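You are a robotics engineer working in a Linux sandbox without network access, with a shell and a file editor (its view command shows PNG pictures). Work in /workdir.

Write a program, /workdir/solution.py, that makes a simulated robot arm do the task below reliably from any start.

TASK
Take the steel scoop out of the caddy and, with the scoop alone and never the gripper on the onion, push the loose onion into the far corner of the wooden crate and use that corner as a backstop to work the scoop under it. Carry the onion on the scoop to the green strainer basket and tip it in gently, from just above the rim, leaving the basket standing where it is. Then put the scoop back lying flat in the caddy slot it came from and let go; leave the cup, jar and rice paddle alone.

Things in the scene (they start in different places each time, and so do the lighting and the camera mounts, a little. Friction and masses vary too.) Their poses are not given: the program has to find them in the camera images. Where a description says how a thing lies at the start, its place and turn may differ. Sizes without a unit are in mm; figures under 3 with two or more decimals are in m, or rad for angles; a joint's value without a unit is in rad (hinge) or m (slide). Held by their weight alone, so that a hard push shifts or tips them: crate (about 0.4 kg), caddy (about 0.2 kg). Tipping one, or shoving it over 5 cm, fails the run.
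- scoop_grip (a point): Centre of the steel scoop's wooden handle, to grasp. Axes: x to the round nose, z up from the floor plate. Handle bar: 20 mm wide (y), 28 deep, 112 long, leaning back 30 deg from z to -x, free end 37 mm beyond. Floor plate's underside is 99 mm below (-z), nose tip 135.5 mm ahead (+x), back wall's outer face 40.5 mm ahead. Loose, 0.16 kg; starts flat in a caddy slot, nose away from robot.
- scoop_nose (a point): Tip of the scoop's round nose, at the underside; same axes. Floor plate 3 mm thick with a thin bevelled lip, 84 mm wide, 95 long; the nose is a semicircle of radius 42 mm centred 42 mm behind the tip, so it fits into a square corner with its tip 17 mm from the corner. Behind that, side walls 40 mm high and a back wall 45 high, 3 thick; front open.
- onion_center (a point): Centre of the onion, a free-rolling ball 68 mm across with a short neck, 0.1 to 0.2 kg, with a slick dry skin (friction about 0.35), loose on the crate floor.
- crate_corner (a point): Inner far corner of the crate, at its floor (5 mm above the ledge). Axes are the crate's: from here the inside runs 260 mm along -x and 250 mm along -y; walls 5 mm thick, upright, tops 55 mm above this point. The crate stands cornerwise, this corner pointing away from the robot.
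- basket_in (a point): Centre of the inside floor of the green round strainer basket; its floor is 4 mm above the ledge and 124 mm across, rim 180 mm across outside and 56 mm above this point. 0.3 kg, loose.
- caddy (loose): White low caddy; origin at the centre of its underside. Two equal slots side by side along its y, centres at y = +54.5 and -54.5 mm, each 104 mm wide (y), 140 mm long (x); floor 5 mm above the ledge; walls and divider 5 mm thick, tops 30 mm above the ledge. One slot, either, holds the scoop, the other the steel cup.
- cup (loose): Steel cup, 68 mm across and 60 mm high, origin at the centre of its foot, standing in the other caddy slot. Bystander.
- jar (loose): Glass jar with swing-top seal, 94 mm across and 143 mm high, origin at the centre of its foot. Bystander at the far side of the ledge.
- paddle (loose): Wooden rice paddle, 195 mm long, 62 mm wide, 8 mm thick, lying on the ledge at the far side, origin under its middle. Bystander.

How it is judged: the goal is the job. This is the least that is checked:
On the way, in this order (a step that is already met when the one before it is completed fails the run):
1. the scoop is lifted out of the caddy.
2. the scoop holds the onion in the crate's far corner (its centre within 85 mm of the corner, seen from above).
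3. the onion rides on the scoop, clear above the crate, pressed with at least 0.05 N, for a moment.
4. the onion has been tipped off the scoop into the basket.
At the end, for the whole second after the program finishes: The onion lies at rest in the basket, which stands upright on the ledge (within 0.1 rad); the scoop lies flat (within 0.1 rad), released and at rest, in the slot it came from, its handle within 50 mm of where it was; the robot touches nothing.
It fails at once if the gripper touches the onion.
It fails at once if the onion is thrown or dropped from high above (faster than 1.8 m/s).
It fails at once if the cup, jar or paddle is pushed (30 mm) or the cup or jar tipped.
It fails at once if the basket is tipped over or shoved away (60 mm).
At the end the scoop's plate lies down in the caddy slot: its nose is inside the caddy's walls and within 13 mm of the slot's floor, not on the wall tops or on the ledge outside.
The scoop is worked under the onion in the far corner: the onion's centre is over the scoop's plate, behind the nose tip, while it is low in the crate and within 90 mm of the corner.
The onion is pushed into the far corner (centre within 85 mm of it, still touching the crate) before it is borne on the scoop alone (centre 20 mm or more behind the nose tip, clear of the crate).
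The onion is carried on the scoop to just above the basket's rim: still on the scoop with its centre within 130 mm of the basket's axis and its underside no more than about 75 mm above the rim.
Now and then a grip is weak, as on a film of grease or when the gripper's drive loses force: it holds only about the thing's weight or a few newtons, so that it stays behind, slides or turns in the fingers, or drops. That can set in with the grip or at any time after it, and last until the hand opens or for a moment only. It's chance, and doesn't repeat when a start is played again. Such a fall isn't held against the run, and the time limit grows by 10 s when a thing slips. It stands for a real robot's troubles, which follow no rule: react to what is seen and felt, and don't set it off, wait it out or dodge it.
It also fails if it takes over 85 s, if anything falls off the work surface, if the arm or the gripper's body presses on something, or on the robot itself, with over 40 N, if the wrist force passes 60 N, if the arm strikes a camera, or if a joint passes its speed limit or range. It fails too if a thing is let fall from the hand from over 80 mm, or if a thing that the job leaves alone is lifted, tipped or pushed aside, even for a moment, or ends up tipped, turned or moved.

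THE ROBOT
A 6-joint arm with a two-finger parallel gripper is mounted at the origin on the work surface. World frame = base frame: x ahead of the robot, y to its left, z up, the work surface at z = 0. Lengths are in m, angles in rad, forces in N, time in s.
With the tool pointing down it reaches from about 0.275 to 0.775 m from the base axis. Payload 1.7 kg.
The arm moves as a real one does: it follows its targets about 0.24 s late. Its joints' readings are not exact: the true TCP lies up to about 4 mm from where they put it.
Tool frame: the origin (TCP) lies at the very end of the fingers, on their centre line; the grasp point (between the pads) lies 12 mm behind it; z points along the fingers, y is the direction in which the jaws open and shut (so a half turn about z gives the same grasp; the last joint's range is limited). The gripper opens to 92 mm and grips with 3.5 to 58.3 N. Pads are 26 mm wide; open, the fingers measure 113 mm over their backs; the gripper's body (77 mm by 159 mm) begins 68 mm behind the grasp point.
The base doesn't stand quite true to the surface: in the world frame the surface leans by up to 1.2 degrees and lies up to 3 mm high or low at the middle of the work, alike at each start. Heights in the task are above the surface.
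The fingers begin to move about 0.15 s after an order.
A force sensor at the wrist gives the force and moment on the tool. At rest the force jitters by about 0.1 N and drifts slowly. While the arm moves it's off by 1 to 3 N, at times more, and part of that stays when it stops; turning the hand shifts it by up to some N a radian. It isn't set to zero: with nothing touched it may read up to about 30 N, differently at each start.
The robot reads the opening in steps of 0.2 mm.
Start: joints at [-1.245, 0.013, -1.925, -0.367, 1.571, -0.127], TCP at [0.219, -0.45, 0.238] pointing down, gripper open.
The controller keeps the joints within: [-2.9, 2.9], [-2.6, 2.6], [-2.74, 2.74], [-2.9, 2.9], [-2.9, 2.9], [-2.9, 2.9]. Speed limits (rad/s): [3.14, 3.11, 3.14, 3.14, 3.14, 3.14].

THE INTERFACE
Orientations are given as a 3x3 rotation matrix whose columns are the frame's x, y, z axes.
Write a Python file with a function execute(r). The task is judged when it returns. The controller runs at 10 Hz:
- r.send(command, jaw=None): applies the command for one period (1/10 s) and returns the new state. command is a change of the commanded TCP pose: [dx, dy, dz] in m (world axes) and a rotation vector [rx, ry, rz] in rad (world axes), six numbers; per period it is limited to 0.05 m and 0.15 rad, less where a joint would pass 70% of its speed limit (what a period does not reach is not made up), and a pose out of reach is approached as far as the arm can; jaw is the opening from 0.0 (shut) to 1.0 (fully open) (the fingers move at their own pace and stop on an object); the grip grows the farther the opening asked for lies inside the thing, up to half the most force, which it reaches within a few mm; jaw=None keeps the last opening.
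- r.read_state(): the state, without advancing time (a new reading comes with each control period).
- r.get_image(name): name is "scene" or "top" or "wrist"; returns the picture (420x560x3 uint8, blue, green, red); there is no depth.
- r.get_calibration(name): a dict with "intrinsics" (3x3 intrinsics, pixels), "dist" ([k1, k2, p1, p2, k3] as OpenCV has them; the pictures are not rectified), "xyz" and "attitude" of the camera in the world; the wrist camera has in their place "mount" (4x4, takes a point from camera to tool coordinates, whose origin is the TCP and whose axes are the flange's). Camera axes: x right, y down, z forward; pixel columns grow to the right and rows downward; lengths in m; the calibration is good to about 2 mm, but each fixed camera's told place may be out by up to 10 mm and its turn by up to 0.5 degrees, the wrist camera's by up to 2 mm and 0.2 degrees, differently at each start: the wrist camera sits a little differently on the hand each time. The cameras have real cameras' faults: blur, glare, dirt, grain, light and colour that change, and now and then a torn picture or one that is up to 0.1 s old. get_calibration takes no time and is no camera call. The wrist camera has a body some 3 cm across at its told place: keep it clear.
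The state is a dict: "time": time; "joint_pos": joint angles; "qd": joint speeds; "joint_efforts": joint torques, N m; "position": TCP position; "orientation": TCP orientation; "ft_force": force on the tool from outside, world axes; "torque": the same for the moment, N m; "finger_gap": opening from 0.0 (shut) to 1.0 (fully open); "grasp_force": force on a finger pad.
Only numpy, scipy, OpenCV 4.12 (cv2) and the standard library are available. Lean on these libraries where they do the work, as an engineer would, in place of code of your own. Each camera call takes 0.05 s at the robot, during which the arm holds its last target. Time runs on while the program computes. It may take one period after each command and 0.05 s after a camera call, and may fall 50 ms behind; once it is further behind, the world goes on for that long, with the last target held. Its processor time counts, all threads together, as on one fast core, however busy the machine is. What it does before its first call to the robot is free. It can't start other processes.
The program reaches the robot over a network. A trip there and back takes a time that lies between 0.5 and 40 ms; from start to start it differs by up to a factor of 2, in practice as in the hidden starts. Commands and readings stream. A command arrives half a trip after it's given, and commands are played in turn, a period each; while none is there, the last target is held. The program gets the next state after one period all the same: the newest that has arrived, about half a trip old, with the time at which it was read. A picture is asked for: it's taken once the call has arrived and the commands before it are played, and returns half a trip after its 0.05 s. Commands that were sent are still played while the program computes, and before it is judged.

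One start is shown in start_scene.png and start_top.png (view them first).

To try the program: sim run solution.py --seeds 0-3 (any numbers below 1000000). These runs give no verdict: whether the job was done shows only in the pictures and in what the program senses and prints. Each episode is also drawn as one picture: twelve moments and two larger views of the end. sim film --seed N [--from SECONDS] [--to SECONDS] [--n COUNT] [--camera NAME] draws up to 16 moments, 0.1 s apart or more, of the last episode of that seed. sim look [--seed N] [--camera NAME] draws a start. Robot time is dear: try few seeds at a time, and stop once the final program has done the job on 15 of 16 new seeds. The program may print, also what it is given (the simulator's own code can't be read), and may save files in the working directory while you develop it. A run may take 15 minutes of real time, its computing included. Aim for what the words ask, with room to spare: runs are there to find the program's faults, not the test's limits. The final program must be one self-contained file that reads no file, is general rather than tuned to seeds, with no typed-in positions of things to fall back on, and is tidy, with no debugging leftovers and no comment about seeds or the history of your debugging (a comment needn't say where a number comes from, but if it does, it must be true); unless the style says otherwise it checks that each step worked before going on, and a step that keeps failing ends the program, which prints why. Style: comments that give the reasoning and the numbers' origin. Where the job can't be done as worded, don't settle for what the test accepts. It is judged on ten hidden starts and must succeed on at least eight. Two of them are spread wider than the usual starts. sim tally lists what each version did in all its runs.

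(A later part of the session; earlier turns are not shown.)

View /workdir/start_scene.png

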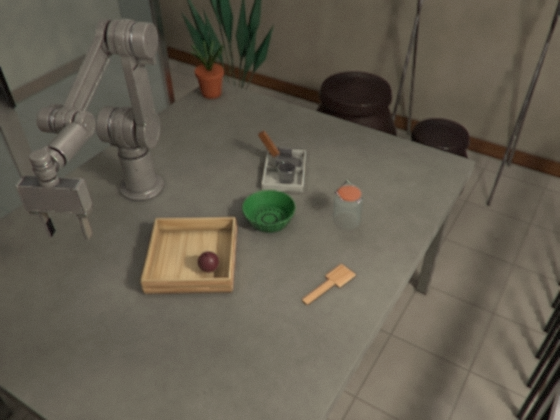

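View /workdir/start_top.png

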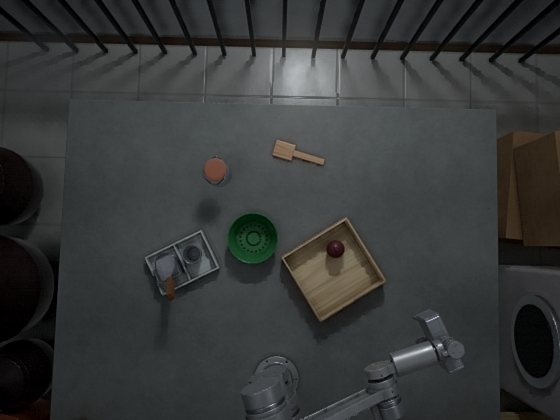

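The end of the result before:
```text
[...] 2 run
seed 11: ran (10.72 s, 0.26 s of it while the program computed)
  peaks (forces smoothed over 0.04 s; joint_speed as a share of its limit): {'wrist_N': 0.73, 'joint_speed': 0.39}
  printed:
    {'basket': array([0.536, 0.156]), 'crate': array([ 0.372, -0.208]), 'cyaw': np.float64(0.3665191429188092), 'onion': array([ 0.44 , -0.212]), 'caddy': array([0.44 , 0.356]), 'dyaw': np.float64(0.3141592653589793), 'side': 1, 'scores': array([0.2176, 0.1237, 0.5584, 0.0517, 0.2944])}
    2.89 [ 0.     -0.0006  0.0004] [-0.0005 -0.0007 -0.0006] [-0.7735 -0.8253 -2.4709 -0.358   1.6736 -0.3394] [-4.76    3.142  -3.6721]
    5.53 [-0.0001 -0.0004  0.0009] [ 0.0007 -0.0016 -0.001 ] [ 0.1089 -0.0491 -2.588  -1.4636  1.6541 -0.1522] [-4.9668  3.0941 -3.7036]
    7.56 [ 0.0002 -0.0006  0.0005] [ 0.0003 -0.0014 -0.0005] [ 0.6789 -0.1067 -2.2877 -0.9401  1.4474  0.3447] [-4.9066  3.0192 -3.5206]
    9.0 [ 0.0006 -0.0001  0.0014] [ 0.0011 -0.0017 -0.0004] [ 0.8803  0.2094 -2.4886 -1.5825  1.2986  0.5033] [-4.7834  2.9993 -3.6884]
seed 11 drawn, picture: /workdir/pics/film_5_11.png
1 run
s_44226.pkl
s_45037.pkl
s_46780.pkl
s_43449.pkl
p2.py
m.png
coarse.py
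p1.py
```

```bash
cd /workdir; cat > dev/show.py <<'E'
import pickle,glob,cv2,numpy as np
rows=[]
for f in ['43449','46780','45037','44226']:
    cal,c,log,shots=pickle.load(open(f'dev/s_{f}.pkl','rb'))
    rows.append(np.hstack([s[2][0] for s in shots if s[1]=='wrist'])); print(cal['wrist'])
cv2.imwrite('dev/m.png',np.vstack(rows))
E
python3 dev/show.py
cat > dev/kin.py <<'E'
import pickle,glob,numpy as np
from scipy.spatial.transform import Rotation as Rot
np.set_printoptions(precision=5,suppress=True)
S=[l[0] for f in glob.glob('dev/s_*.pkl') for l in pickle.load(open(f,'rb'))[2]]
q=np.array([s['joint_pos'] for s in S]);P=np.array([s['position'] for s in S]);R=np.array([s['orientation'] for s in S])
def r(ax,a): return Rot.from_rotvec(np.outer(a,ax)).as_matrix()
X,Y,Z=np.eye(3)
R1=r(Z,q[:,0]);R2=R1@r(Y,q[:,1]);R3=R2@r(Y,-q[:,2]);R4=R3@r(Y,q[:,3]-np.pi/2)
import itertools
for ax in (X,-X):
  for s6 in (1,-1):
    R5=R4@r(ax,q[:,4]-np.pi/2);R6=R5@r(s6*Z,q[:,5])
    E=R6.transpose(0,2,1)@R; print(ax,s6,E.std(0).max())
    if E.std(0).max()<1e-3:
        print(E.mean(0))
        A=np.concatenate([R1,R2[:,:,[0,2]],R3[:,:,[0,2]],R4[:,:,[0]],R5[:,:,[1,2]]],2).reshape(-1,9+1)
        x,res,rk,sv=np.linalg.lstsq(A,P.ravel());print(x,np.abs(A@x-P.ravel()).max())
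E
python3 dev/kin.py
```

View /workdir/dev/m.png

```text
{'intrinsics': array([[370.06666667,   0.        , 279.15      ],
       [  0.        , 370.06666667, 204.13333333],
       [  0.        ,   0.        ,   1.        ]]), 'dist': array([0.0232, 0.    , 0.    , 0.    , 0.    ]), 'mount': array([[-9.42169426e-04, -9.69294805e-01, -2.45899763e-01,
         6.87021953e-02],
       [ 9.99999154e-01, -6.92597259e-04, -1.10141506e-03,
         4.42004866e-03],
       [ 8.97286398e-04, -2.45900592e-01,  9.69294637e-01,
        -1.62662479e-01],
       [ 0.00000000e+00,  0.00000000e+00,  0.00000000e+00,
         1.00000000e+00]])}
{'intrinsics': array([[370.06666667,   0.        , 279.15      ],
       [  0.        , 370.06666667, 204.13333333],
       [  0.        ,   0.        ,   1.        ]]), 'dist': array([0.0232, 0.    , 0.    , 0.    , 0.    ]), 'mount': array([[-9.42169426e-04, -9.69294805e-01, -2.45899763e-01,
         6.87018029e-02],
       [ 9.99999154e-01, -6.92597259e-04, -1.10141506e-03,
         4.42180359e-03],
       [ 8.97286398e-04, -2.45900592e-01,  9.69294637e-01,
        -1.62663037e-01],
       [ 0.00000000e+00,  0.00000000e+00,  0.00000000e+00,
         1.00000000e+00]])}
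{'intrinsics': array([[370.06666667,   0.        , 279.15      ],
       [  0.        , 370.06666667, 204.13333333],
       [  0.        ,   0.        ,   1.        ]]), 'dist': array([0.0232, 0.    , 0.    , 0.    , 0.    ]), 'mount': array([[-9.42169426e-04, -9.69294805e-01, -2.45899763e-01,
         6.87046860e-02],
       [ 9.99999154e-01, -6.92597259e-04, -1.10141506e-03,
         4.42114199e-03],
       [ 8.97286398e-04, -2.45900592e-01,  9.69294637e-01,
        -1.62662229e-01],
       [ 0.00000000e+00,  0.00000000e+00,  0.00000000e+00,
         1.00000000e+00]])}
{'intrinsics': array([[370.06666667,   0.        , 279.15      ],
       [  0.        , 370.06666667, 204.13333333],
       [  0.        ,   0.        ,   1.        ]]), 'dist': array([0.0232, 0.    , 0.    , 0.    , 0.    ]), 'mount': array([[-9.42169426e-04, -9.69294805e-01, -2.45899763e-01,
         6.87021510e-02],
       [ 9.99999154e-01, -6.92597259e-04, -1.10141506e-03,
         4.42314064e-03],
       [ 8.97286398e-04, -2.45900592e-01,  9.69294637e-01,
        -1.62663319e-01],
       [ 0.00000000e+00,  0.00000000e+00,  0.00000000e+00,
         1.00000000e+00]])}
[1. 0. 0.] 1 0.6630872173733544
[1. 0. 0.] -1 2.5626145098177347e-16
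[[ 1.  0.  0.]
 [ 0. -1. -0.]
 [ 0.  0. -1.]]
[ 0.       0.06324  0.25958 -0.       0.31561  0.       0.31352  0.19934
 -0.      -0.22401] 8.881784197001252e-16
[-1. -0. -0.] 1 0.635848783367749
[-1. -0. -0.] -1 0.25206409586988415
```

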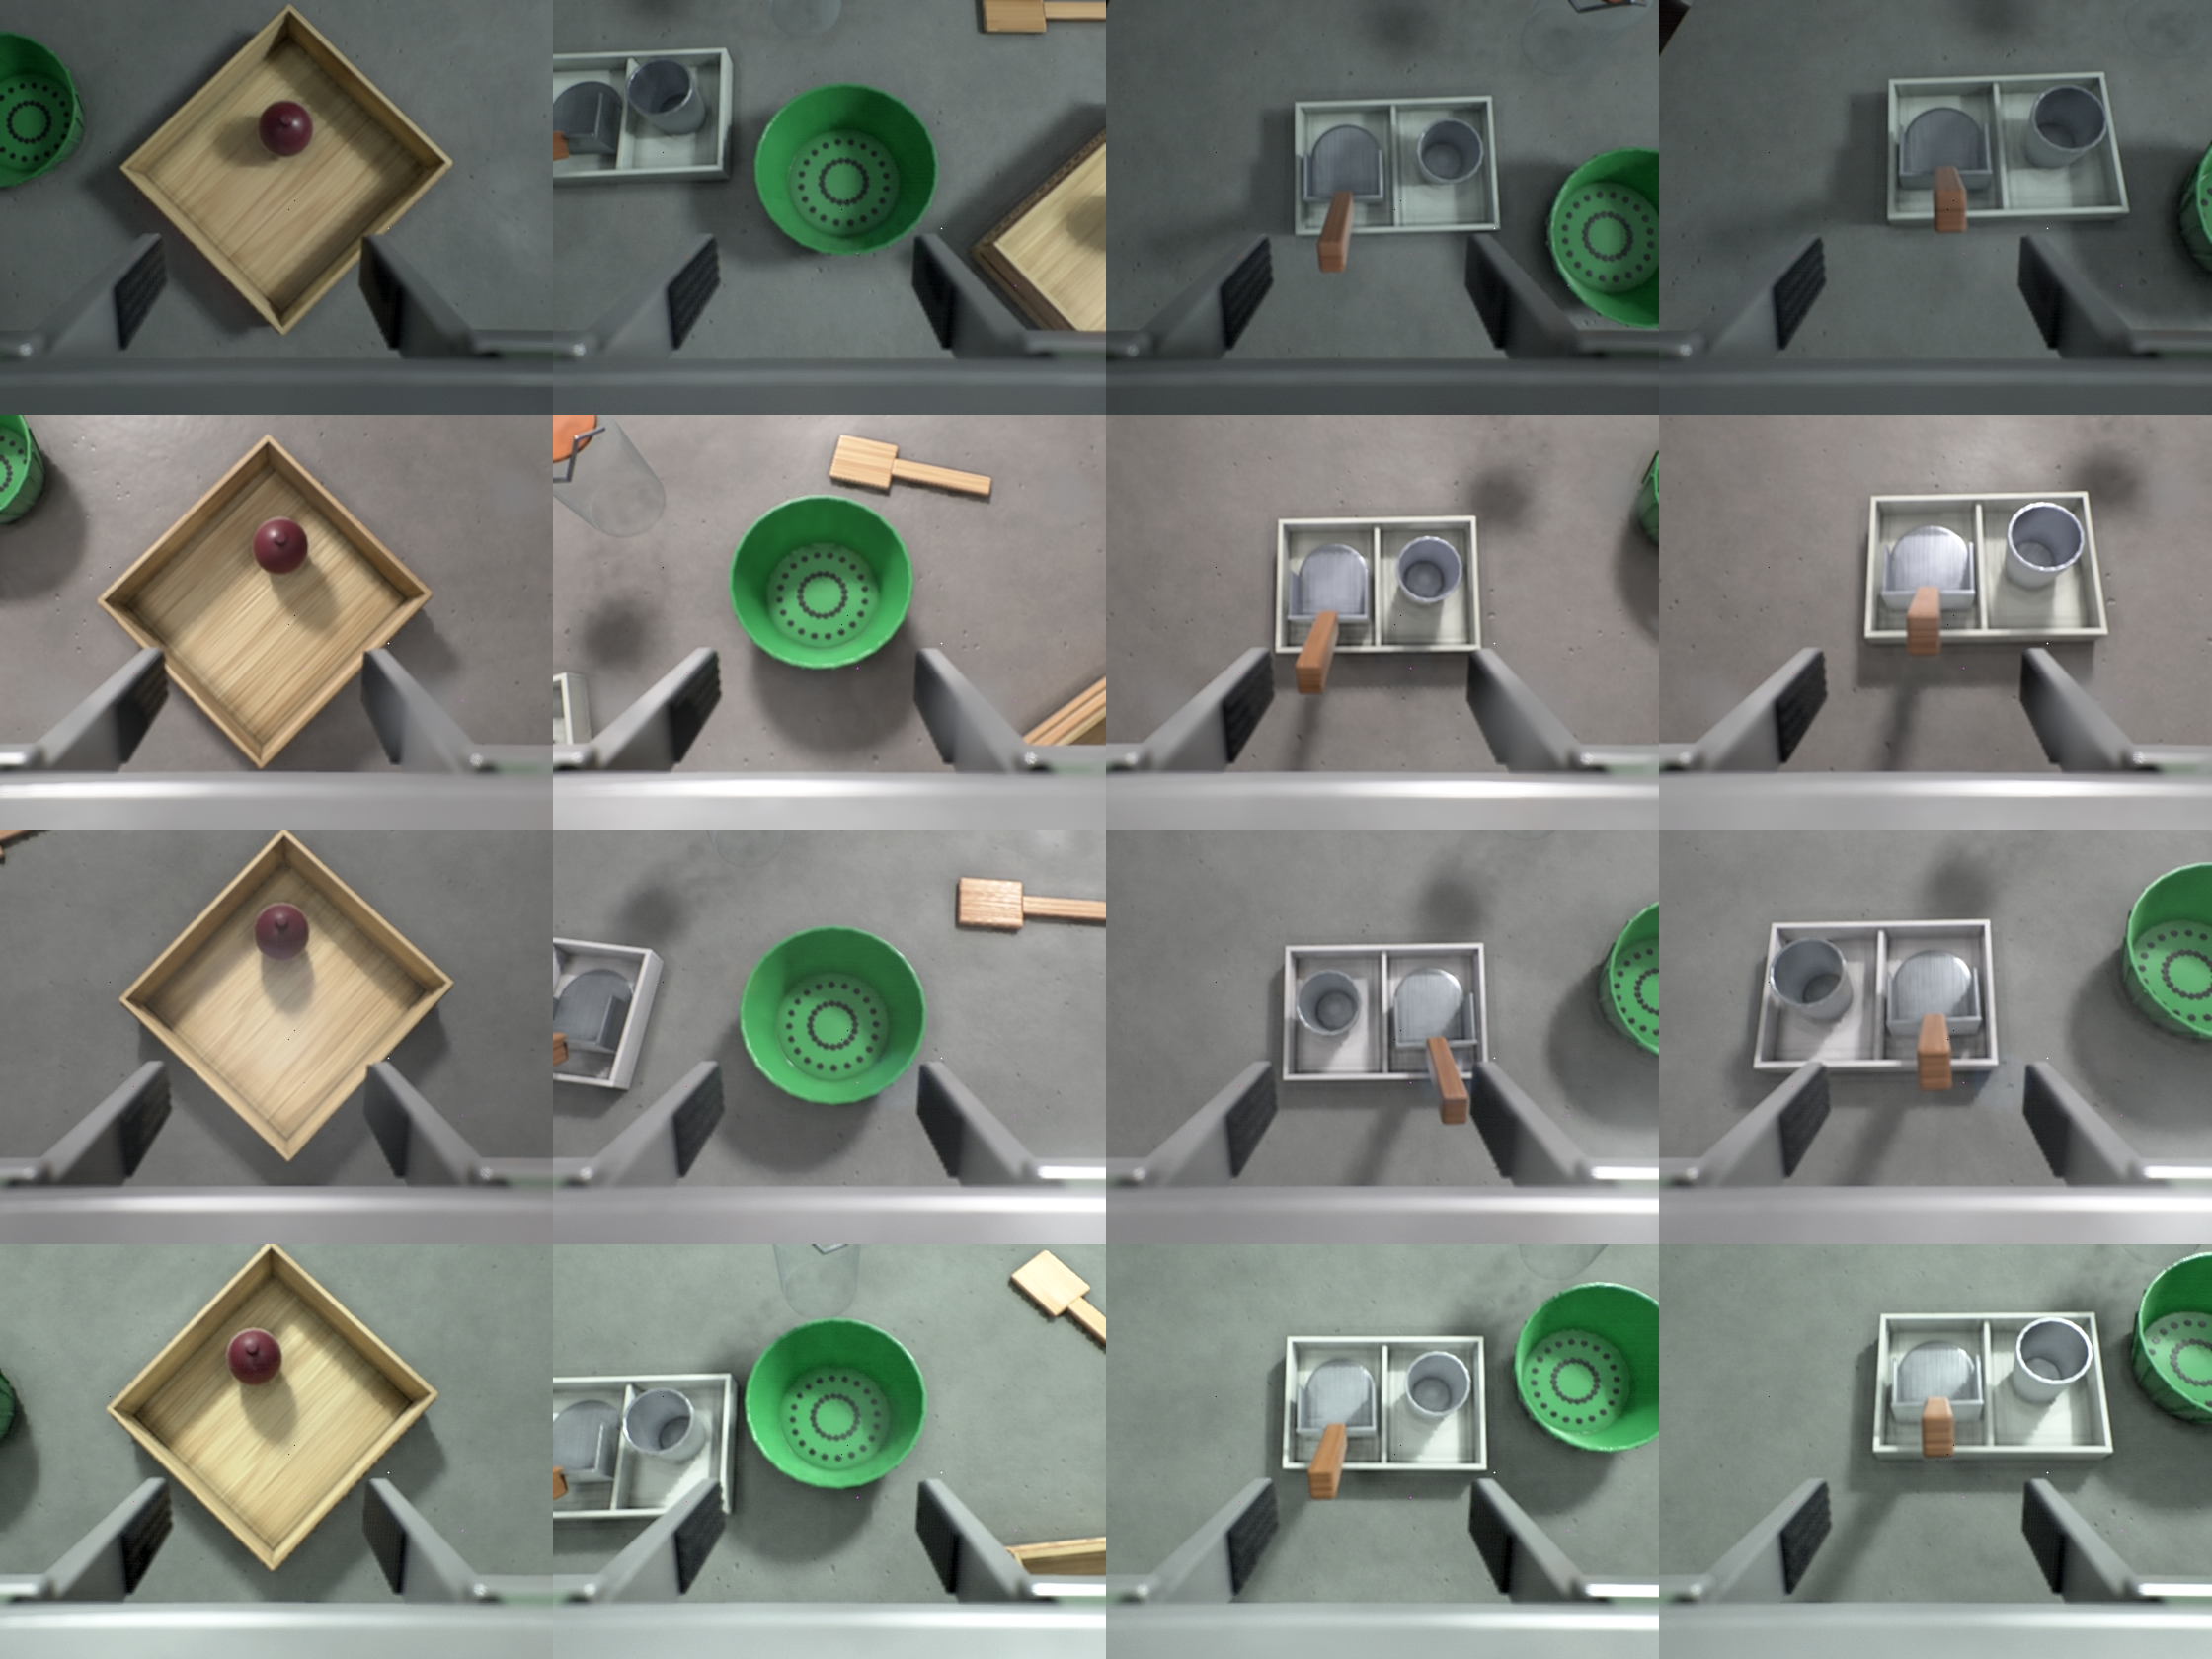

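```bash
cd /workdir; python3 -c "
import pickle,cv2,numpy as np
cal,c,log,shots=pickle.load(open('dev/s_46780.pkl','rb'))
d={(s[0],s[1]):s[2][0] for s in shots}
a=cv2.resize(d['pre','wrist'][70:260,170:360],(800,800),interpolation=cv2.INTER_CUBIC)
b=cv2.resize(d['caddy','wrist'][90:290,140:340],(800,800),interpolation=cv2.INTER_CUBIC)
cal,c,log,shots=pickle.load(open('dev/s_44226.pkl','rb'))
d={(s[0],s[1]):s[2][0] for s in shots}
e=cv2.resize(d['pre','scene'][0:260,60:320],(800,800),interpolation=cv2.INTER_CUBIC)
f=cv2.resize(d['pre','top'][180:420,110:350],(800,800),interpolation=cv2.INTER_CUBIC)
cv2.imwrite('dev/m.png',np.vstack([np.hstack([a,b]),np.hstack([e,f])]))
np.set_printoptions(precision=3,suppress=True,linewidth=150)
for s,p,R in log[::3]: print(round(s['time'],2),s['ft_force'],s['torque'],s['position']-p)
"
```

View /workdir/dev/m.png

```text
0.69 [-5.023  3.14  -3.938] [ 0.026  0.005 -0.012] [-0.001 -0.003 -0.   ]
0.99 [-5.368  1.911 -3.513] [-0.019  0.014 -0.012] [-0.009 -0.03  -0.005]
1.29 [-6.713  3.832 -2.506] [ 0.012  0.05  -0.005] [-0.015 -0.051 -0.009]
1.59 [-6.498  3.563 -4.082] [0.045 0.069 0.001] [-0.017 -0.059 -0.01 ]
1.89 [-5.374  2.977 -3.407] [0.072 0.099 0.013] [-0.014 -0.053 -0.007]
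2.19 [-4.811  2.551 -5.505] [0.089 0.14  0.023] [-0.008 -0.03  -0.003]
2.49 [-4.798  2.482 -3.118] [0.083 0.186 0.026] [-0.001 -0.005  0.001]
2.79 [-4.749  2.786 -3.475] [0.069 0.169 0.01 ] [-0.    -0.001  0.   ]
3.23 [-4.898  2.518 -3.68 ] [0.047 0.191 0.016] [-0.004 -0.009  0.003]
3.52 [-4.392  1.907 -1.93 ] [0.026 0.199 0.025] [-0.015 -0.034  0.009]
3.83 [-4.401  3.204 -5.38 ] [0.032 0.222 0.025] [-0.022 -0.052  0.015]
4.12 [-6.874  1.524 -6.127] [0.005 0.24  0.019] [-0.023 -0.058  0.018]
4.42 [-3.681  3.588 -5.039] [-0.056  0.265  0.041] [-0.021 -0.052  0.017]
4.72 [-7.044  3.718 -5.15 ] [-0.075  0.268  0.053] [-0.016 -0.035  0.01 ]
5.03 [-5.342  2.102 -3.787] [-0.112  0.272  0.038] [-0.005 -0.008  0.002]
5.33 [-5.368  3.243 -3.784] [-0.112  0.268  0.04 ] [-0.001 -0.001  0.001]
5.76 [-5.014  2.694 -3.841] [-0.133  0.279  0.042] [ 0.001 -0.004  0.   ]
6.06 [-4.991  2.783 -3.784] [-0.159  0.256  0.012] [ 0.013 -0.034 -0.007]
6.36 [-4.908  1.157 -4.05 ] [-0.129  0.256  0.026] [ 0.022 -0.053 -0.01 ]
6.66 [-5.646  4.361 -5.08 ] [-0.106  0.229  0.037] [ 0.021 -0.049 -0.008]
6.96 [-2.718  3.099 -3.62 ] [-0.076  0.224  0.052] [ 0.009 -0.021 -0.   ]
7.26 [-4.699  3.537 -3.798] [-0.101  0.211  0.056] [ 0.001 -0.002  0.001]
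7.56 [-4.907  3.019 -3.521] [-0.096  0.211  0.041] [ 0.    -0.001  0.   ]
8.0 [-4.565  3.558 -2.26 ] [-0.127  0.167  0.037] [ 0.02  -0.011  0.027]
8.3 [-4.401  2.661 -3.644] [-0.104  0.246  0.047] [ 0.025 -0.013  0.032]
8.6 [-5.625  2.418 -4.464] [-0.138  0.314  0.056] [ 0.004 -0.002  0.003]
8.9 [-5.002  3.075 -3.702] [-0.126  0.273  0.035] [ 0.001 -0.     0.002]
```

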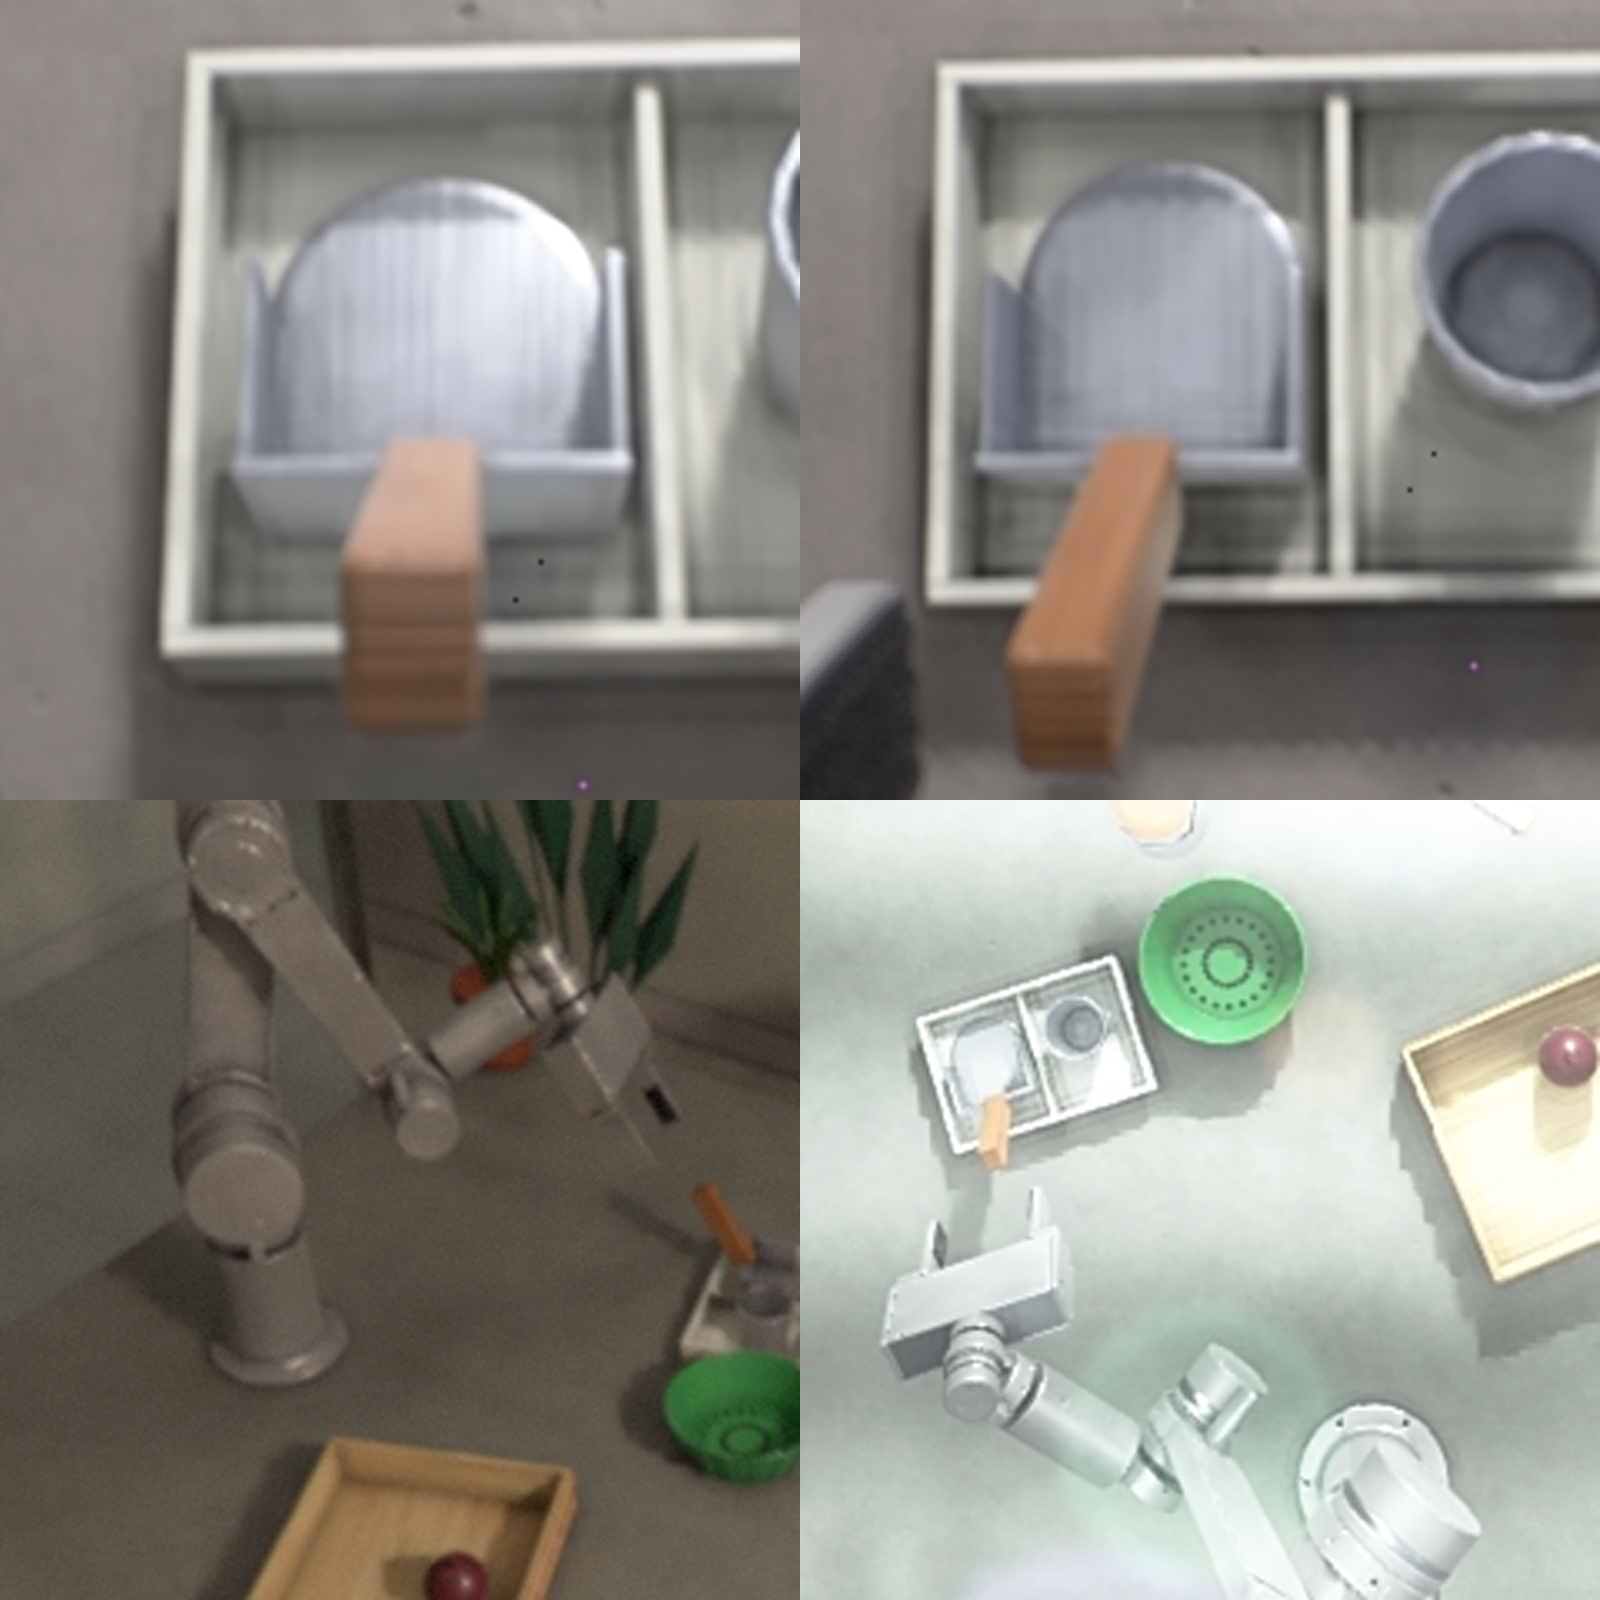

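```bash
cd /workdir; mkdir -p parts; cat > parts/b_geometry.py <<'E'
# --------------------------------------------------------------------------
# Geometry.  Poses are 4x4 matrices; sizes are the task description's.
# --------------------------------------------------------------------------
deg = np.radians
UP = np.array([0.0, 0.0, 1.0])

NOSE = np.array([0.1355, 0.0, -0.099])      # scoop frame: tip of the nose
HEEL = np.array([0.0405, 0.0, -0.099])      # scoop frame: rear edge of the plate
HANDLE_LEAN = deg(30)
HANDLE_AXIS = np.array([-np.sin(HANDLE_LEAN), 0.0, np.cos(HANDLE_LEAN)])
NOSE_RADIUS = 0.042
ONION_RADIUS = 0.034
CRATE_X, CRATE_Y, CRATE_WALL = 0.260, 0.250, 0.055
BASKET_RADIUS, BASKET_RIM = 0.090, 0.056
SLOT_OFFSET, CADDY_WALL = 0.0545, 0.030
FLOOR = 0.005                               # crate and caddy floors above the ledge
PAD_DEPTH = 0.012                           # grasp point behind the TCP
JAW_SPAN = 0.092


def rot(vector):
    return cv2.Rodrigues(np.asarray(vector, float))[0]


def rotvec(matrix):
    return Rotation.from_matrix(matrix).as_rotvec()


def pose(position=(0, 0, 0), yaw=0.0, pitch=0.0, roll=0.0):
    """Positive pitch turns the x axis (the scoop's nose) downwards."""
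    T = np.eye(4)
    T[:3, :3] = rot([0, 0, yaw]) @ rot([0, pitch, 0]) @ rot([roll, 0, 0])
    T[:3, 3] = position
    return T


def apply(T, points):
    return np.asarray(points) @ T[:3, :3].T + T[:3, 3]


def shifted(T, offset):
    return pose(offset) @ T


def bearing(vector):
    return np.arctan2(vector[1], vector[0])


def heading(angle):
    return np.array([np.cos(angle), np.sin(angle), 0.0])


def wrap(angle):
    return (angle + np.pi) % (2 * np.pi) - np.pi


def flat_norm(vector):
    return np.hypot(vector[0], vector[1])


def tool_frame(position, yaw, tilt):
    """Tool with its camera side towards `yaw`, fingers leaning `tilt` that way."""
    return pose(position, yaw, -tilt, np.pi)


def scoop_frame(nose, yaw, pitch):
    """Pose of the scoop with its nose tip at a given point."""
    return pose(nose, yaw, pitch) @ pose(-NOSE)


E
cat > parts/c_vision.py <<'E'
# --------------------------------------------------------------------------
# Vision: camera model and the fitting of known outlines to a picture.
# --------------------------------------------------------------------------
class View:
    """A picture, the camera that took it, and the boxes that block its sight."""

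    def __init__(self, image, calibration, camera, blockers=()):
        self.K, self.dist = np.asarray(calibration["intrinsics"]), np.asarray(calibration["dist"])
        self.camera, self.blockers = camera, list(blockers)
        self.eye = camera[:3, 3]
        # In the logarithm, exposure and the light's colour are mere offsets,
        # which drop out of every contrast.  The added term tames dark noise.
        smooth = cv2.GaussianBlur(image.astype(np.float32), (0, 0), 0.7)
        self.log = cv2.log(smooth + float(0.1 * np.median(smooth[::8, ::8]) + 1))

    def project(self, points):
        local = (points - self.eye) @ self.camera[:3, :3]
        xy = local[..., :2] / np.maximum(local[..., 2:], 1e-3)
        r2 = np.minimum((xy ** 2).sum(-1, keepdims=True), 2.0)
        xy = xy * (1 + r2 * (self.dist[0] + r2 * self.dist[1]))
        return xy * np.diag(self.K)[:2] + self.K[:2, 2]

    def sample(self, pixels):
        return cv2.remap(self.log, pixels.astype(np.float32), None, cv2.INTER_LINEAR,
                         borderMode=cv2.BORDER_REPLICATE)

    def sees(self, points, boxes=()):
        """Which points are in the picture with no box (pose, half sizes) before them."""
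        pixels = self.project(points)
        seen = ((pixels > 3) & (pixels < np.array(self.log.shape[1::-1]) - 4)).all(-1)
        for T, half in [*self.blockers, *boxes]:
            eye = (self.eye - T[:3, 3]) @ T[:3, :3]
            ray = (points - self.eye) @ T[:3, :3] + 1e-12
            a, b = (-half - eye) / ray, (half - eye) / ray
            enter, leave = np.minimum(a, b).max(-1), np.maximum(a, b).min(-1)
            seen &= ~((enter < leave) & (enter < 1) & (leave > 0))
        return seen


# Colour axes, as weights on log (blue, green, red).
BRIGHT = np.array([1, 1, 1]) / 3
WOOD = np.array([-1.0, 0, 1])
GREEN = np.array([0, 1.0, -1])
PURPLE = np.array([0.5, -1.5, 1])           # the onion's dark red against yellow wood


class Outline:
    """Points along a thing's edges, each with its tangent and the contrast to expect.

    With a colour axis, that colour is expected to be stronger on the `inward`
    side of the edge.  Without one, any contrast counts.
    """

    def __init__(self):
        self.points, self.tangents, self.inward, self.colours = (np.zeros((0, 3)) for _ in range(4))
        self.boxes = []

    def add(self, points, tangents, inward=(0, 0, 0), colour=(0, 0, 0)):
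        for name, value in zip(("points", "tangents", "inward", "colours"),
                               (points, tangents, inward, colour)):
            setattr(self, name, np.vstack([getattr(self, name), np.broadcast_to(value, points.shape)]))

    def line(self, a, b, spacing, **contrast):
        a, b = np.array(a), np.array(b)
        length = np.linalg.norm(b - a)
        n = max(2, round(length / spacing))
        self.add(a + np.outer((np.arange(n) + 0.5) / n, b - a), (b - a) / length, **contrast)

    def rectangle(self, x0, x1, y0, y1, z, spacing, colour):
        for x, side in ((x0, 1), (x1, -1)):
            self.line((x, y0, z), (x, y1, z), spacing, inward=(side, 0, 0), colour=colour)
        for y, side in ((y0, 1), (y1, -1)):
            self.line((x0, y, z), (x1, y, z), spacing, inward=(0, side, 0), colour=colour)

    def arc(self, centre, radius, angles, colour=(0, 0, 0)):
        radial = np.array([heading(a) for a in angles])
        self.add(np.array(centre) + radius * radial, np.cross(UP, radial), -radial, colour)

    def solid(self, T, half):
        """A part that hides edges behind it; shrunk so as not to hide its own."""
        self.boxes.append((T, np.array(half) - 0.0006))


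def crate_outline():
    """The outer edge of the wall tops, in the frame of the far corner."""
    outline = Outline()
    outline.rectangle(-CRATE_X - 0.005, 0.005, -CRATE_Y - 0.005, 0.005, CRATE_WALL, 0.008, WOOD)
    return outline


def basket_outline():
    outline = Outline()
    outline.arc((0, 0, BASKET_RIM), BASKET_RADIUS, deg(np.arange(0, 360, 4)), GREEN)
    return outline


def caddy_outline():
    """Both edges of each white wall top."""
    outline = Outline()
    outline.rectangle(-0.075, 0.075, -0.1115, 0.1115, CADDY_WALL, 0.008, BRIGHT)
    for y in (SLOT_OFFSET, -SLOT_OFFSET):
        outline.rectangle(-0.070, 0.070, y - 0.052, y + 0.052, CADDY_WALL, 0.008, -BRIGHT)
    return outline


def scoop_outline():
    outline = Outline()
    w, back, front, base = NOSE_RADIUS, HEEL[0], NOSE[0] - NOSE_RADIUS, NOSE[2]
    outline.arc((front, 0, base + 0.001), w, deg(np.arange(-87, 88, 5)))
    outline.solid(pose((back + 0.042, 0, base + 0.0015)), (0.042, w - 0.004, 0.0015))
    for y in (w, -w):
        corners = [(back, y, base), (front, y, base), (front, y, base + 0.04), (back, y, base + 0.04)]
        for i in range(4):
            outline.line(corners[i - 1], corners[i], 0.005)
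        outline.solid(pose(((back + front) / 2, y - 0.0015 * np.sign(y), base + 0.02)),
                      ((front - back) / 2, 0.0015, 0.02))
    for x, z in ((back, base), (back, base + 0.045), (back + 0.003, base + 0.045)):
        outline.line((x, -w, z), (x, w, z), 0.005)
    outline.solid(pose((back + 0.0015, 0, base + 0.0225)), (0.0015, w, 0.0225))
    handle = pose(pitch=-HANDLE_LEAN)
    ring = [(0.014, 0.010), (0.014, -0.010), (-0.014, -0.010), (-0.014, 0.010)]
    for i in range(4):
        end = apply(handle, (*ring[i], 0.037))
        outline.line(end, apply(handle, (*ring[i], -0.060)), 0.005)
        outline.line(end, apply(handle, (*ring[i - 1], 0.037)), 0.0025)
    outline.solid(handle @ pose((0, 0, -0.019)), (0.014, 0.010, 0.056))
    return outline


CRATE, BASKET, CADDY, SCOOP = crate_outline(), basket_outline(), caddy_outline(), scoop_outline()


def edge_profiles(view, outline, T, reach, boxes=()):
    """For each visible outline point, how edge-like the picture is along its normal.

    Returns the points (world), their normals (picture) and a table of scores
    at half-pixel steps from -reach to reach.
    """
    points = apply(T, outline.points)
    seen = view.sees(points, [*boxes, *[(T @ B, half) for B, half in outline.boxes]])
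    points, colours = points[seen], outline.colours[seen]
    if len(points) < 12:
        return None
    pixels = view.project(points)
    along, inward = (view.project(points + 0.001 * v[seen] @ T[:3, :3].T) - pixels
                     for v in (outline.tangents, outline.inward))
    along /= np.linalg.norm(along, axis=1, keepdims=True) + 1e-9
    normals = along[:, ::-1] * (1, -1)
    normals[(normals * inward).sum(1) < 0] *= -1
    steps = np.arange(-2 * reach - 2, 2 * reach + 3) / 2
    lines = pixels[:, None] + steps[:, None] * normals[:, None]
    # Averaging along the edge suppresses grain and edges that merely cross it.
    values = sum(view.sample(lines + k * along[:, None]) for k in (-2, 0, 2)) / 3
    rise = values[:, 4:] - values[:, :-4]
    signed = np.einsum("nsc,nc->ns", rise, colours)
    unsigned = np.sqrt((rise @ BRIGHT) ** 2 + (rise @ WOOD) ** 2)
    contrast = np.where(colours.any(1)[:, None], signed, unsigned)
    # The root keeps a few glaring edges from outvoting many faint ones.
    return points, normals, np.sqrt(np.maximum(contrast, 0) + 0.02) - np.sqrt(0.02)


def fit(view, outline, place, spans, boxes=(), rounds=4, budget=3000):
    """Find the parameters, within +-spans, that lay `place(parameters)` on the picture's edges.

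    Each round scores a whole grid of parameters (so it cannot be caught by
    the nearest wrong edge), then centres a finer grid on the best.  Returns
    the pose and its mean edge score.
    """
    spans = np.array(spans, float)
    n = len(spans)
    side = min(int(budget ** (1 / n)) // 2, 12)
    grid = np.array(list(itertools.product(np.linspace(-1, 1, 2 * side + 1), repeat=n)), np.float32)
    best, score = np.zeros(n), 0.0
    for _ in range(rounds):
        T = place(best)
        reach = 40
        found = edge_profiles(view, outline, T, reach, boxes)
        if found is None:
            return T, 0.0
        points, normals, table = found
        local = apply(np.linalg.inv(T), points)
        slopes = np.array([((view.project(apply(place(best + 0.01 * step), local))
                             - view.project(points)) * normals).sum(1) * 100 for step in np.diag(spans)])
        # Blur the table to the grid's pitch, so no edge falls between its nodes.
        pitch = np.sqrt((slopes ** 2).sum(0).mean()) / side
        table = gaussian_filter1d(table, max(0.6 * pitch, 0.5), axis=1).astype(np.float32)
        columns = np.clip(2 * (grid @ slopes.astype(np.float32) + reach) + 0.5, 0, 4 * reach).astype(int)
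        scores = table.ravel()[columns + table.shape[1] * np.arange(len(table))].mean(1)
        best, score = best + spans * grid[scores.argmax()], scores.max()
        spans *= min(1.5 / side, 0.5)
    return place(best), float(score)


def resting(T, pivot=(0, 0, 0)):
    """Parameters (x, y, z, yaw about `pivot`) for a thing standing near pose T."""
    centre = apply(T, pivot)
    return lambda p: pose(centre + p[:3], p[3] if len(p) > 3 else 0.0) @ pose(-centre) @ T


def find_onion(view, guess, span, boxes=()):
    """The onion's centre near `guess` and at its height, and the outline's score."""
    sight = guess - view.eye
    distance = np.linalg.norm(sight)
    facing = np.eye(4)
    facing[:3, :3] = Rotation.align_vectors([-sight], [UP])[0].as_matrix()
    # A ball's silhouette is a circle a little nearer than its centre.
    ratio = ONION_RADIUS / distance
    outline = Outline()
    outline.arc((0, 0, ONION_RADIUS * ratio), ONION_RADIUS * np.sqrt(1 - ratio ** 2),
                deg(np.arange(0, 360, 5)), PURPLE)
    T, score = fit(view, outline, lambda p: shifted(facing, guess + (*p, 0)), (span, span), boxes, rounds=2)
    return T[:3, 3], score


def gripper_boxes(tool, gap):
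    """The fingers and the body, as they block the wrist camera's sight."""
    boxes = [(tool @ pose((0, 0, -0.12)), np.array([0.041, 0.09, 0.041]))]
    for side in (1, -1):
        boxes.append((tool @ pose((0, side * (gap / 2 + 0.007), -0.04)), np.array([0.015, 0.009, 0.042])))
    return boxes


E
cat > parts/a_head.py <<'E'
import itertools

import cv2
import numpy as np
from scipy.ndimage import gaussian_filter1d
from scipy.spatial.transform import Rotation

E
cat > dev/t1.py <<'E'
exec(''.join(open(f'parts/{p}.py').read() for p in('a_head','b_geometry','c_vision')))
import pickle,time
np.set_printoptions(precision=4,suppress=True)
def draw(im,v,o,T,col,k=2):
    P=apply(T,o.points); s=v.sees(P,[(T@B,h) for B,h in o.boxes])
    for p in v.project(P[s]): cv2.circle(im,tuple(((p+.5)*k-.5).round().astype(int)),1,col,-1)
rows=[]
for f in ['43449','46780','45037','44226']:
    cal,c,log,shots=pickle.load(open(f'dev/s_{f}.pkl','rb')); row=[]
    for tag,n,ims,s in shots:
        if n!='wrist':continue
        T=np.eye(4);T[:3,:3]=s['orientation'];T[:3,3]=s['position']
        v=View(ims[0],cal[n],T@cal[n]['mount'],gripper_boxes(T,.092)); im=cv2.resize(ims[0],None,fx=2,fy=2,interpolation=cv2.INTER_CUBIC)
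        t=time.process_time()
        if tag=='crate':
            a=bearing(c['crate']); d=c['cyaw']+np.pi/4; d=a+(d-a+np.pi/4)%(np.pi/2)-np.pi/4
            G=pose([*c['crate'],.005],d-np.pi/4)@pose([.13,.125,0])
            F,sc=fit(v,CRATE,resting(G,(-.13,-.125,0)),(.03,.03,.015,.06),budget=7000); draw(im,v,CRATE,F,(255,0,0))
            o,so=find_onion(v,np.array([*c['onion'],F[2,3]+.034]),.035); print('onion',o,so,apply(np.linalg.inv(F),o)); cv2.circle(im,tuple((v.project(o)*2).astype(int)),3,(0,255,255))
        elif tag=='basket':
            G=pose([*c['basket'],.004]);F,sc=fit(v,BASKET,resting(G),(.03,.03,.015)); draw(im,v,BASKET,F,(255,0,0))
        else:
            G=pose([*c['caddy'],0],c['dyaw']);F,sc=fit(v,CADDY,resting(G),(.025,.025,.012,.05),budget=15000); draw(im,v,CADDY,F,(255,0,0))
            S,ss=fit(v,SCOOP,resting(F@pose([-.088,c['side']*.0545,.104]),(.07,0,0)),(.02,.01,.001,.12),budget=7000);draw(im,v,SCOOP,S,(0,255,0))
            X=np.linalg.inv(F)@S;print('scoop',X[:3,3],bearing(X[:3,0]),ss,S[:3,3])
        print(f,tag,F[:3,3],round(bearing(F[:3,0]),4),F[:3,3]-G[:3,3],round(sc,3),'t',round(time.process_time()-t,3))
        row.append(im[0:700,200:950] if tag in('crate','basket') else cv2.resize(im[100:567,330:830],(750,700)))
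    rows.append(np.hstack([row[0],row[2],row[3]]))
cv2.imwrite('dev/m.png',np.vstack(rows[:3]))
E
OMP_NUM_THREADS=1 python3 dev/t1.py
```

View /workdir/dev/m.png

```text
onion [ 0.5465 -0.1844  0.0443] 0.15350636839866638 [-0.1033 -0.0952  0.034 ]
43449 crate [ 0.6852 -0.1617  0.0103] -0.5826 [ 0.0001 -0.0117  0.0053] 0.297 t 0.04
43449 basket [ 0.5077  0.1389 -0.0101] 0.0 [ 0.0077 -0.0131 -0.0141] 0.396 t 0.012
scoop [-0.0805  0.0576  0.1037] -0.014531249999999973 0.31459763646125793 [0.4125 0.4177 0.0968]
43449 caddy [ 0.5077  0.3906 -0.0069] 0.3442 [ 0.0077 -0.0134 -0.0069] 0.401 t 0.139
scoop [-0.0794  0.0586  0.1049] -0.019980468750000095 0.3115692436695099 [0.4129 0.4183 0.0978]
43449 pre [ 0.5076  0.3902 -0.0071] 0.3473 [ 0.0076 -0.0138 -0.0071] 0.371 t 0.124
onion [ 0.4349 -0.3367  0.0313] 0.2289147973060608 [-0.069  -0.0861  0.034 ]
46780 crate [ 0.5447 -0.3479 -0.0027] -0.9967 [-0.023   0.0171 -0.0077] 0.258 t 0.027
46780 basket [ 0.6099  0.0032 -0.0074] 0.0 [ 0.0019  0.0072 -0.0114] 0.392 t 0.012
scoop [-0.0819  0.0458  0.1047] -0.004218750000000003 0.31961479783058167 [0.3305 0.3626 0.0969]
46780 caddy [ 0.4216  0.3403 -0.0078] 0.2706 [-0.0024  0.0043 -0.0078] 0.435 t 0.091
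scoop [-0.082   0.0537  0.1043] -0.025664062500000032 0.2751466631889343 [0.3276 0.3694 0.0986]
46780 pre [ 0.4211  0.3398 -0.0057] 0.2731 [-0.0029  0.0038 -0.0057] 0.385 t 0.126
onion [ 0.4763 -0.3953  0.0459] 0.12195037305355072 [-0.084  -0.0748  0.034 ]
45037 crate [ 0.5823 -0.4329  0.0119] -1.0684 [-0.0001 -0.0058  0.0069] 0.271 t 0.026
45037 basket [ 0.541   0.1018 -0.0055] 0.0 [-0.015  -0.0062 -0.0095] 0.328 t 0.011
scoop [-0.0747 -0.0453  0.104 ] 0.013417968749999995 0.24837999045848846 [0.4285 0.3656 0.0975]
45037 caddy [ 0.5001  0.4156 -0.0065] 0.0636 [-0.0159 -0.0044 -0.0065] 0.423 t 0.08
scoop [-0.0795 -0.0531  0.1035] 0.010019531250000014 0.28459981083869934 [0.4242 0.3566 0.0959]
45037 pre [ 0.5     0.4148 -0.0075] 0.0654 [-0.016  -0.0052 -0.0075] 0.376 t 0.088
onion [ 0.44   -0.2054  0.0436] 0.16226719319820404 [-0.1082 -0.0685  0.034 ]
44226 crate [ 0.5447 -0.2792  0.0096] -1.1782 [0.0094 0.0053 0.0046] 0.265 t 0.024
44226 basket [ 0.549   0.1549 -0.01  ] 0.0 [ 0.013  -0.0011 -0.014 ] 0.377 t 0.011
scoop [-0.0768  0.0507  0.1047] 0.017050781250000015 0.3194842040538788 [0.3631 0.3806 0.098 ]
44226 caddy [ 0.4518  0.3559 -0.0067] 0.3111 [ 0.0118 -0.0001 -0.0067] 0.432 t 0.104
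scoop [-0.0767  0.0516  0.1047] 0.010019531249999922 0.28049778938293457 [0.363  0.3815 0.0976]
44226 pre [ 0.4518  0.3559 -0.0071] 0.3121 [ 0.0118 -0.0001 -0.0071] 0.384 t 0.13
```

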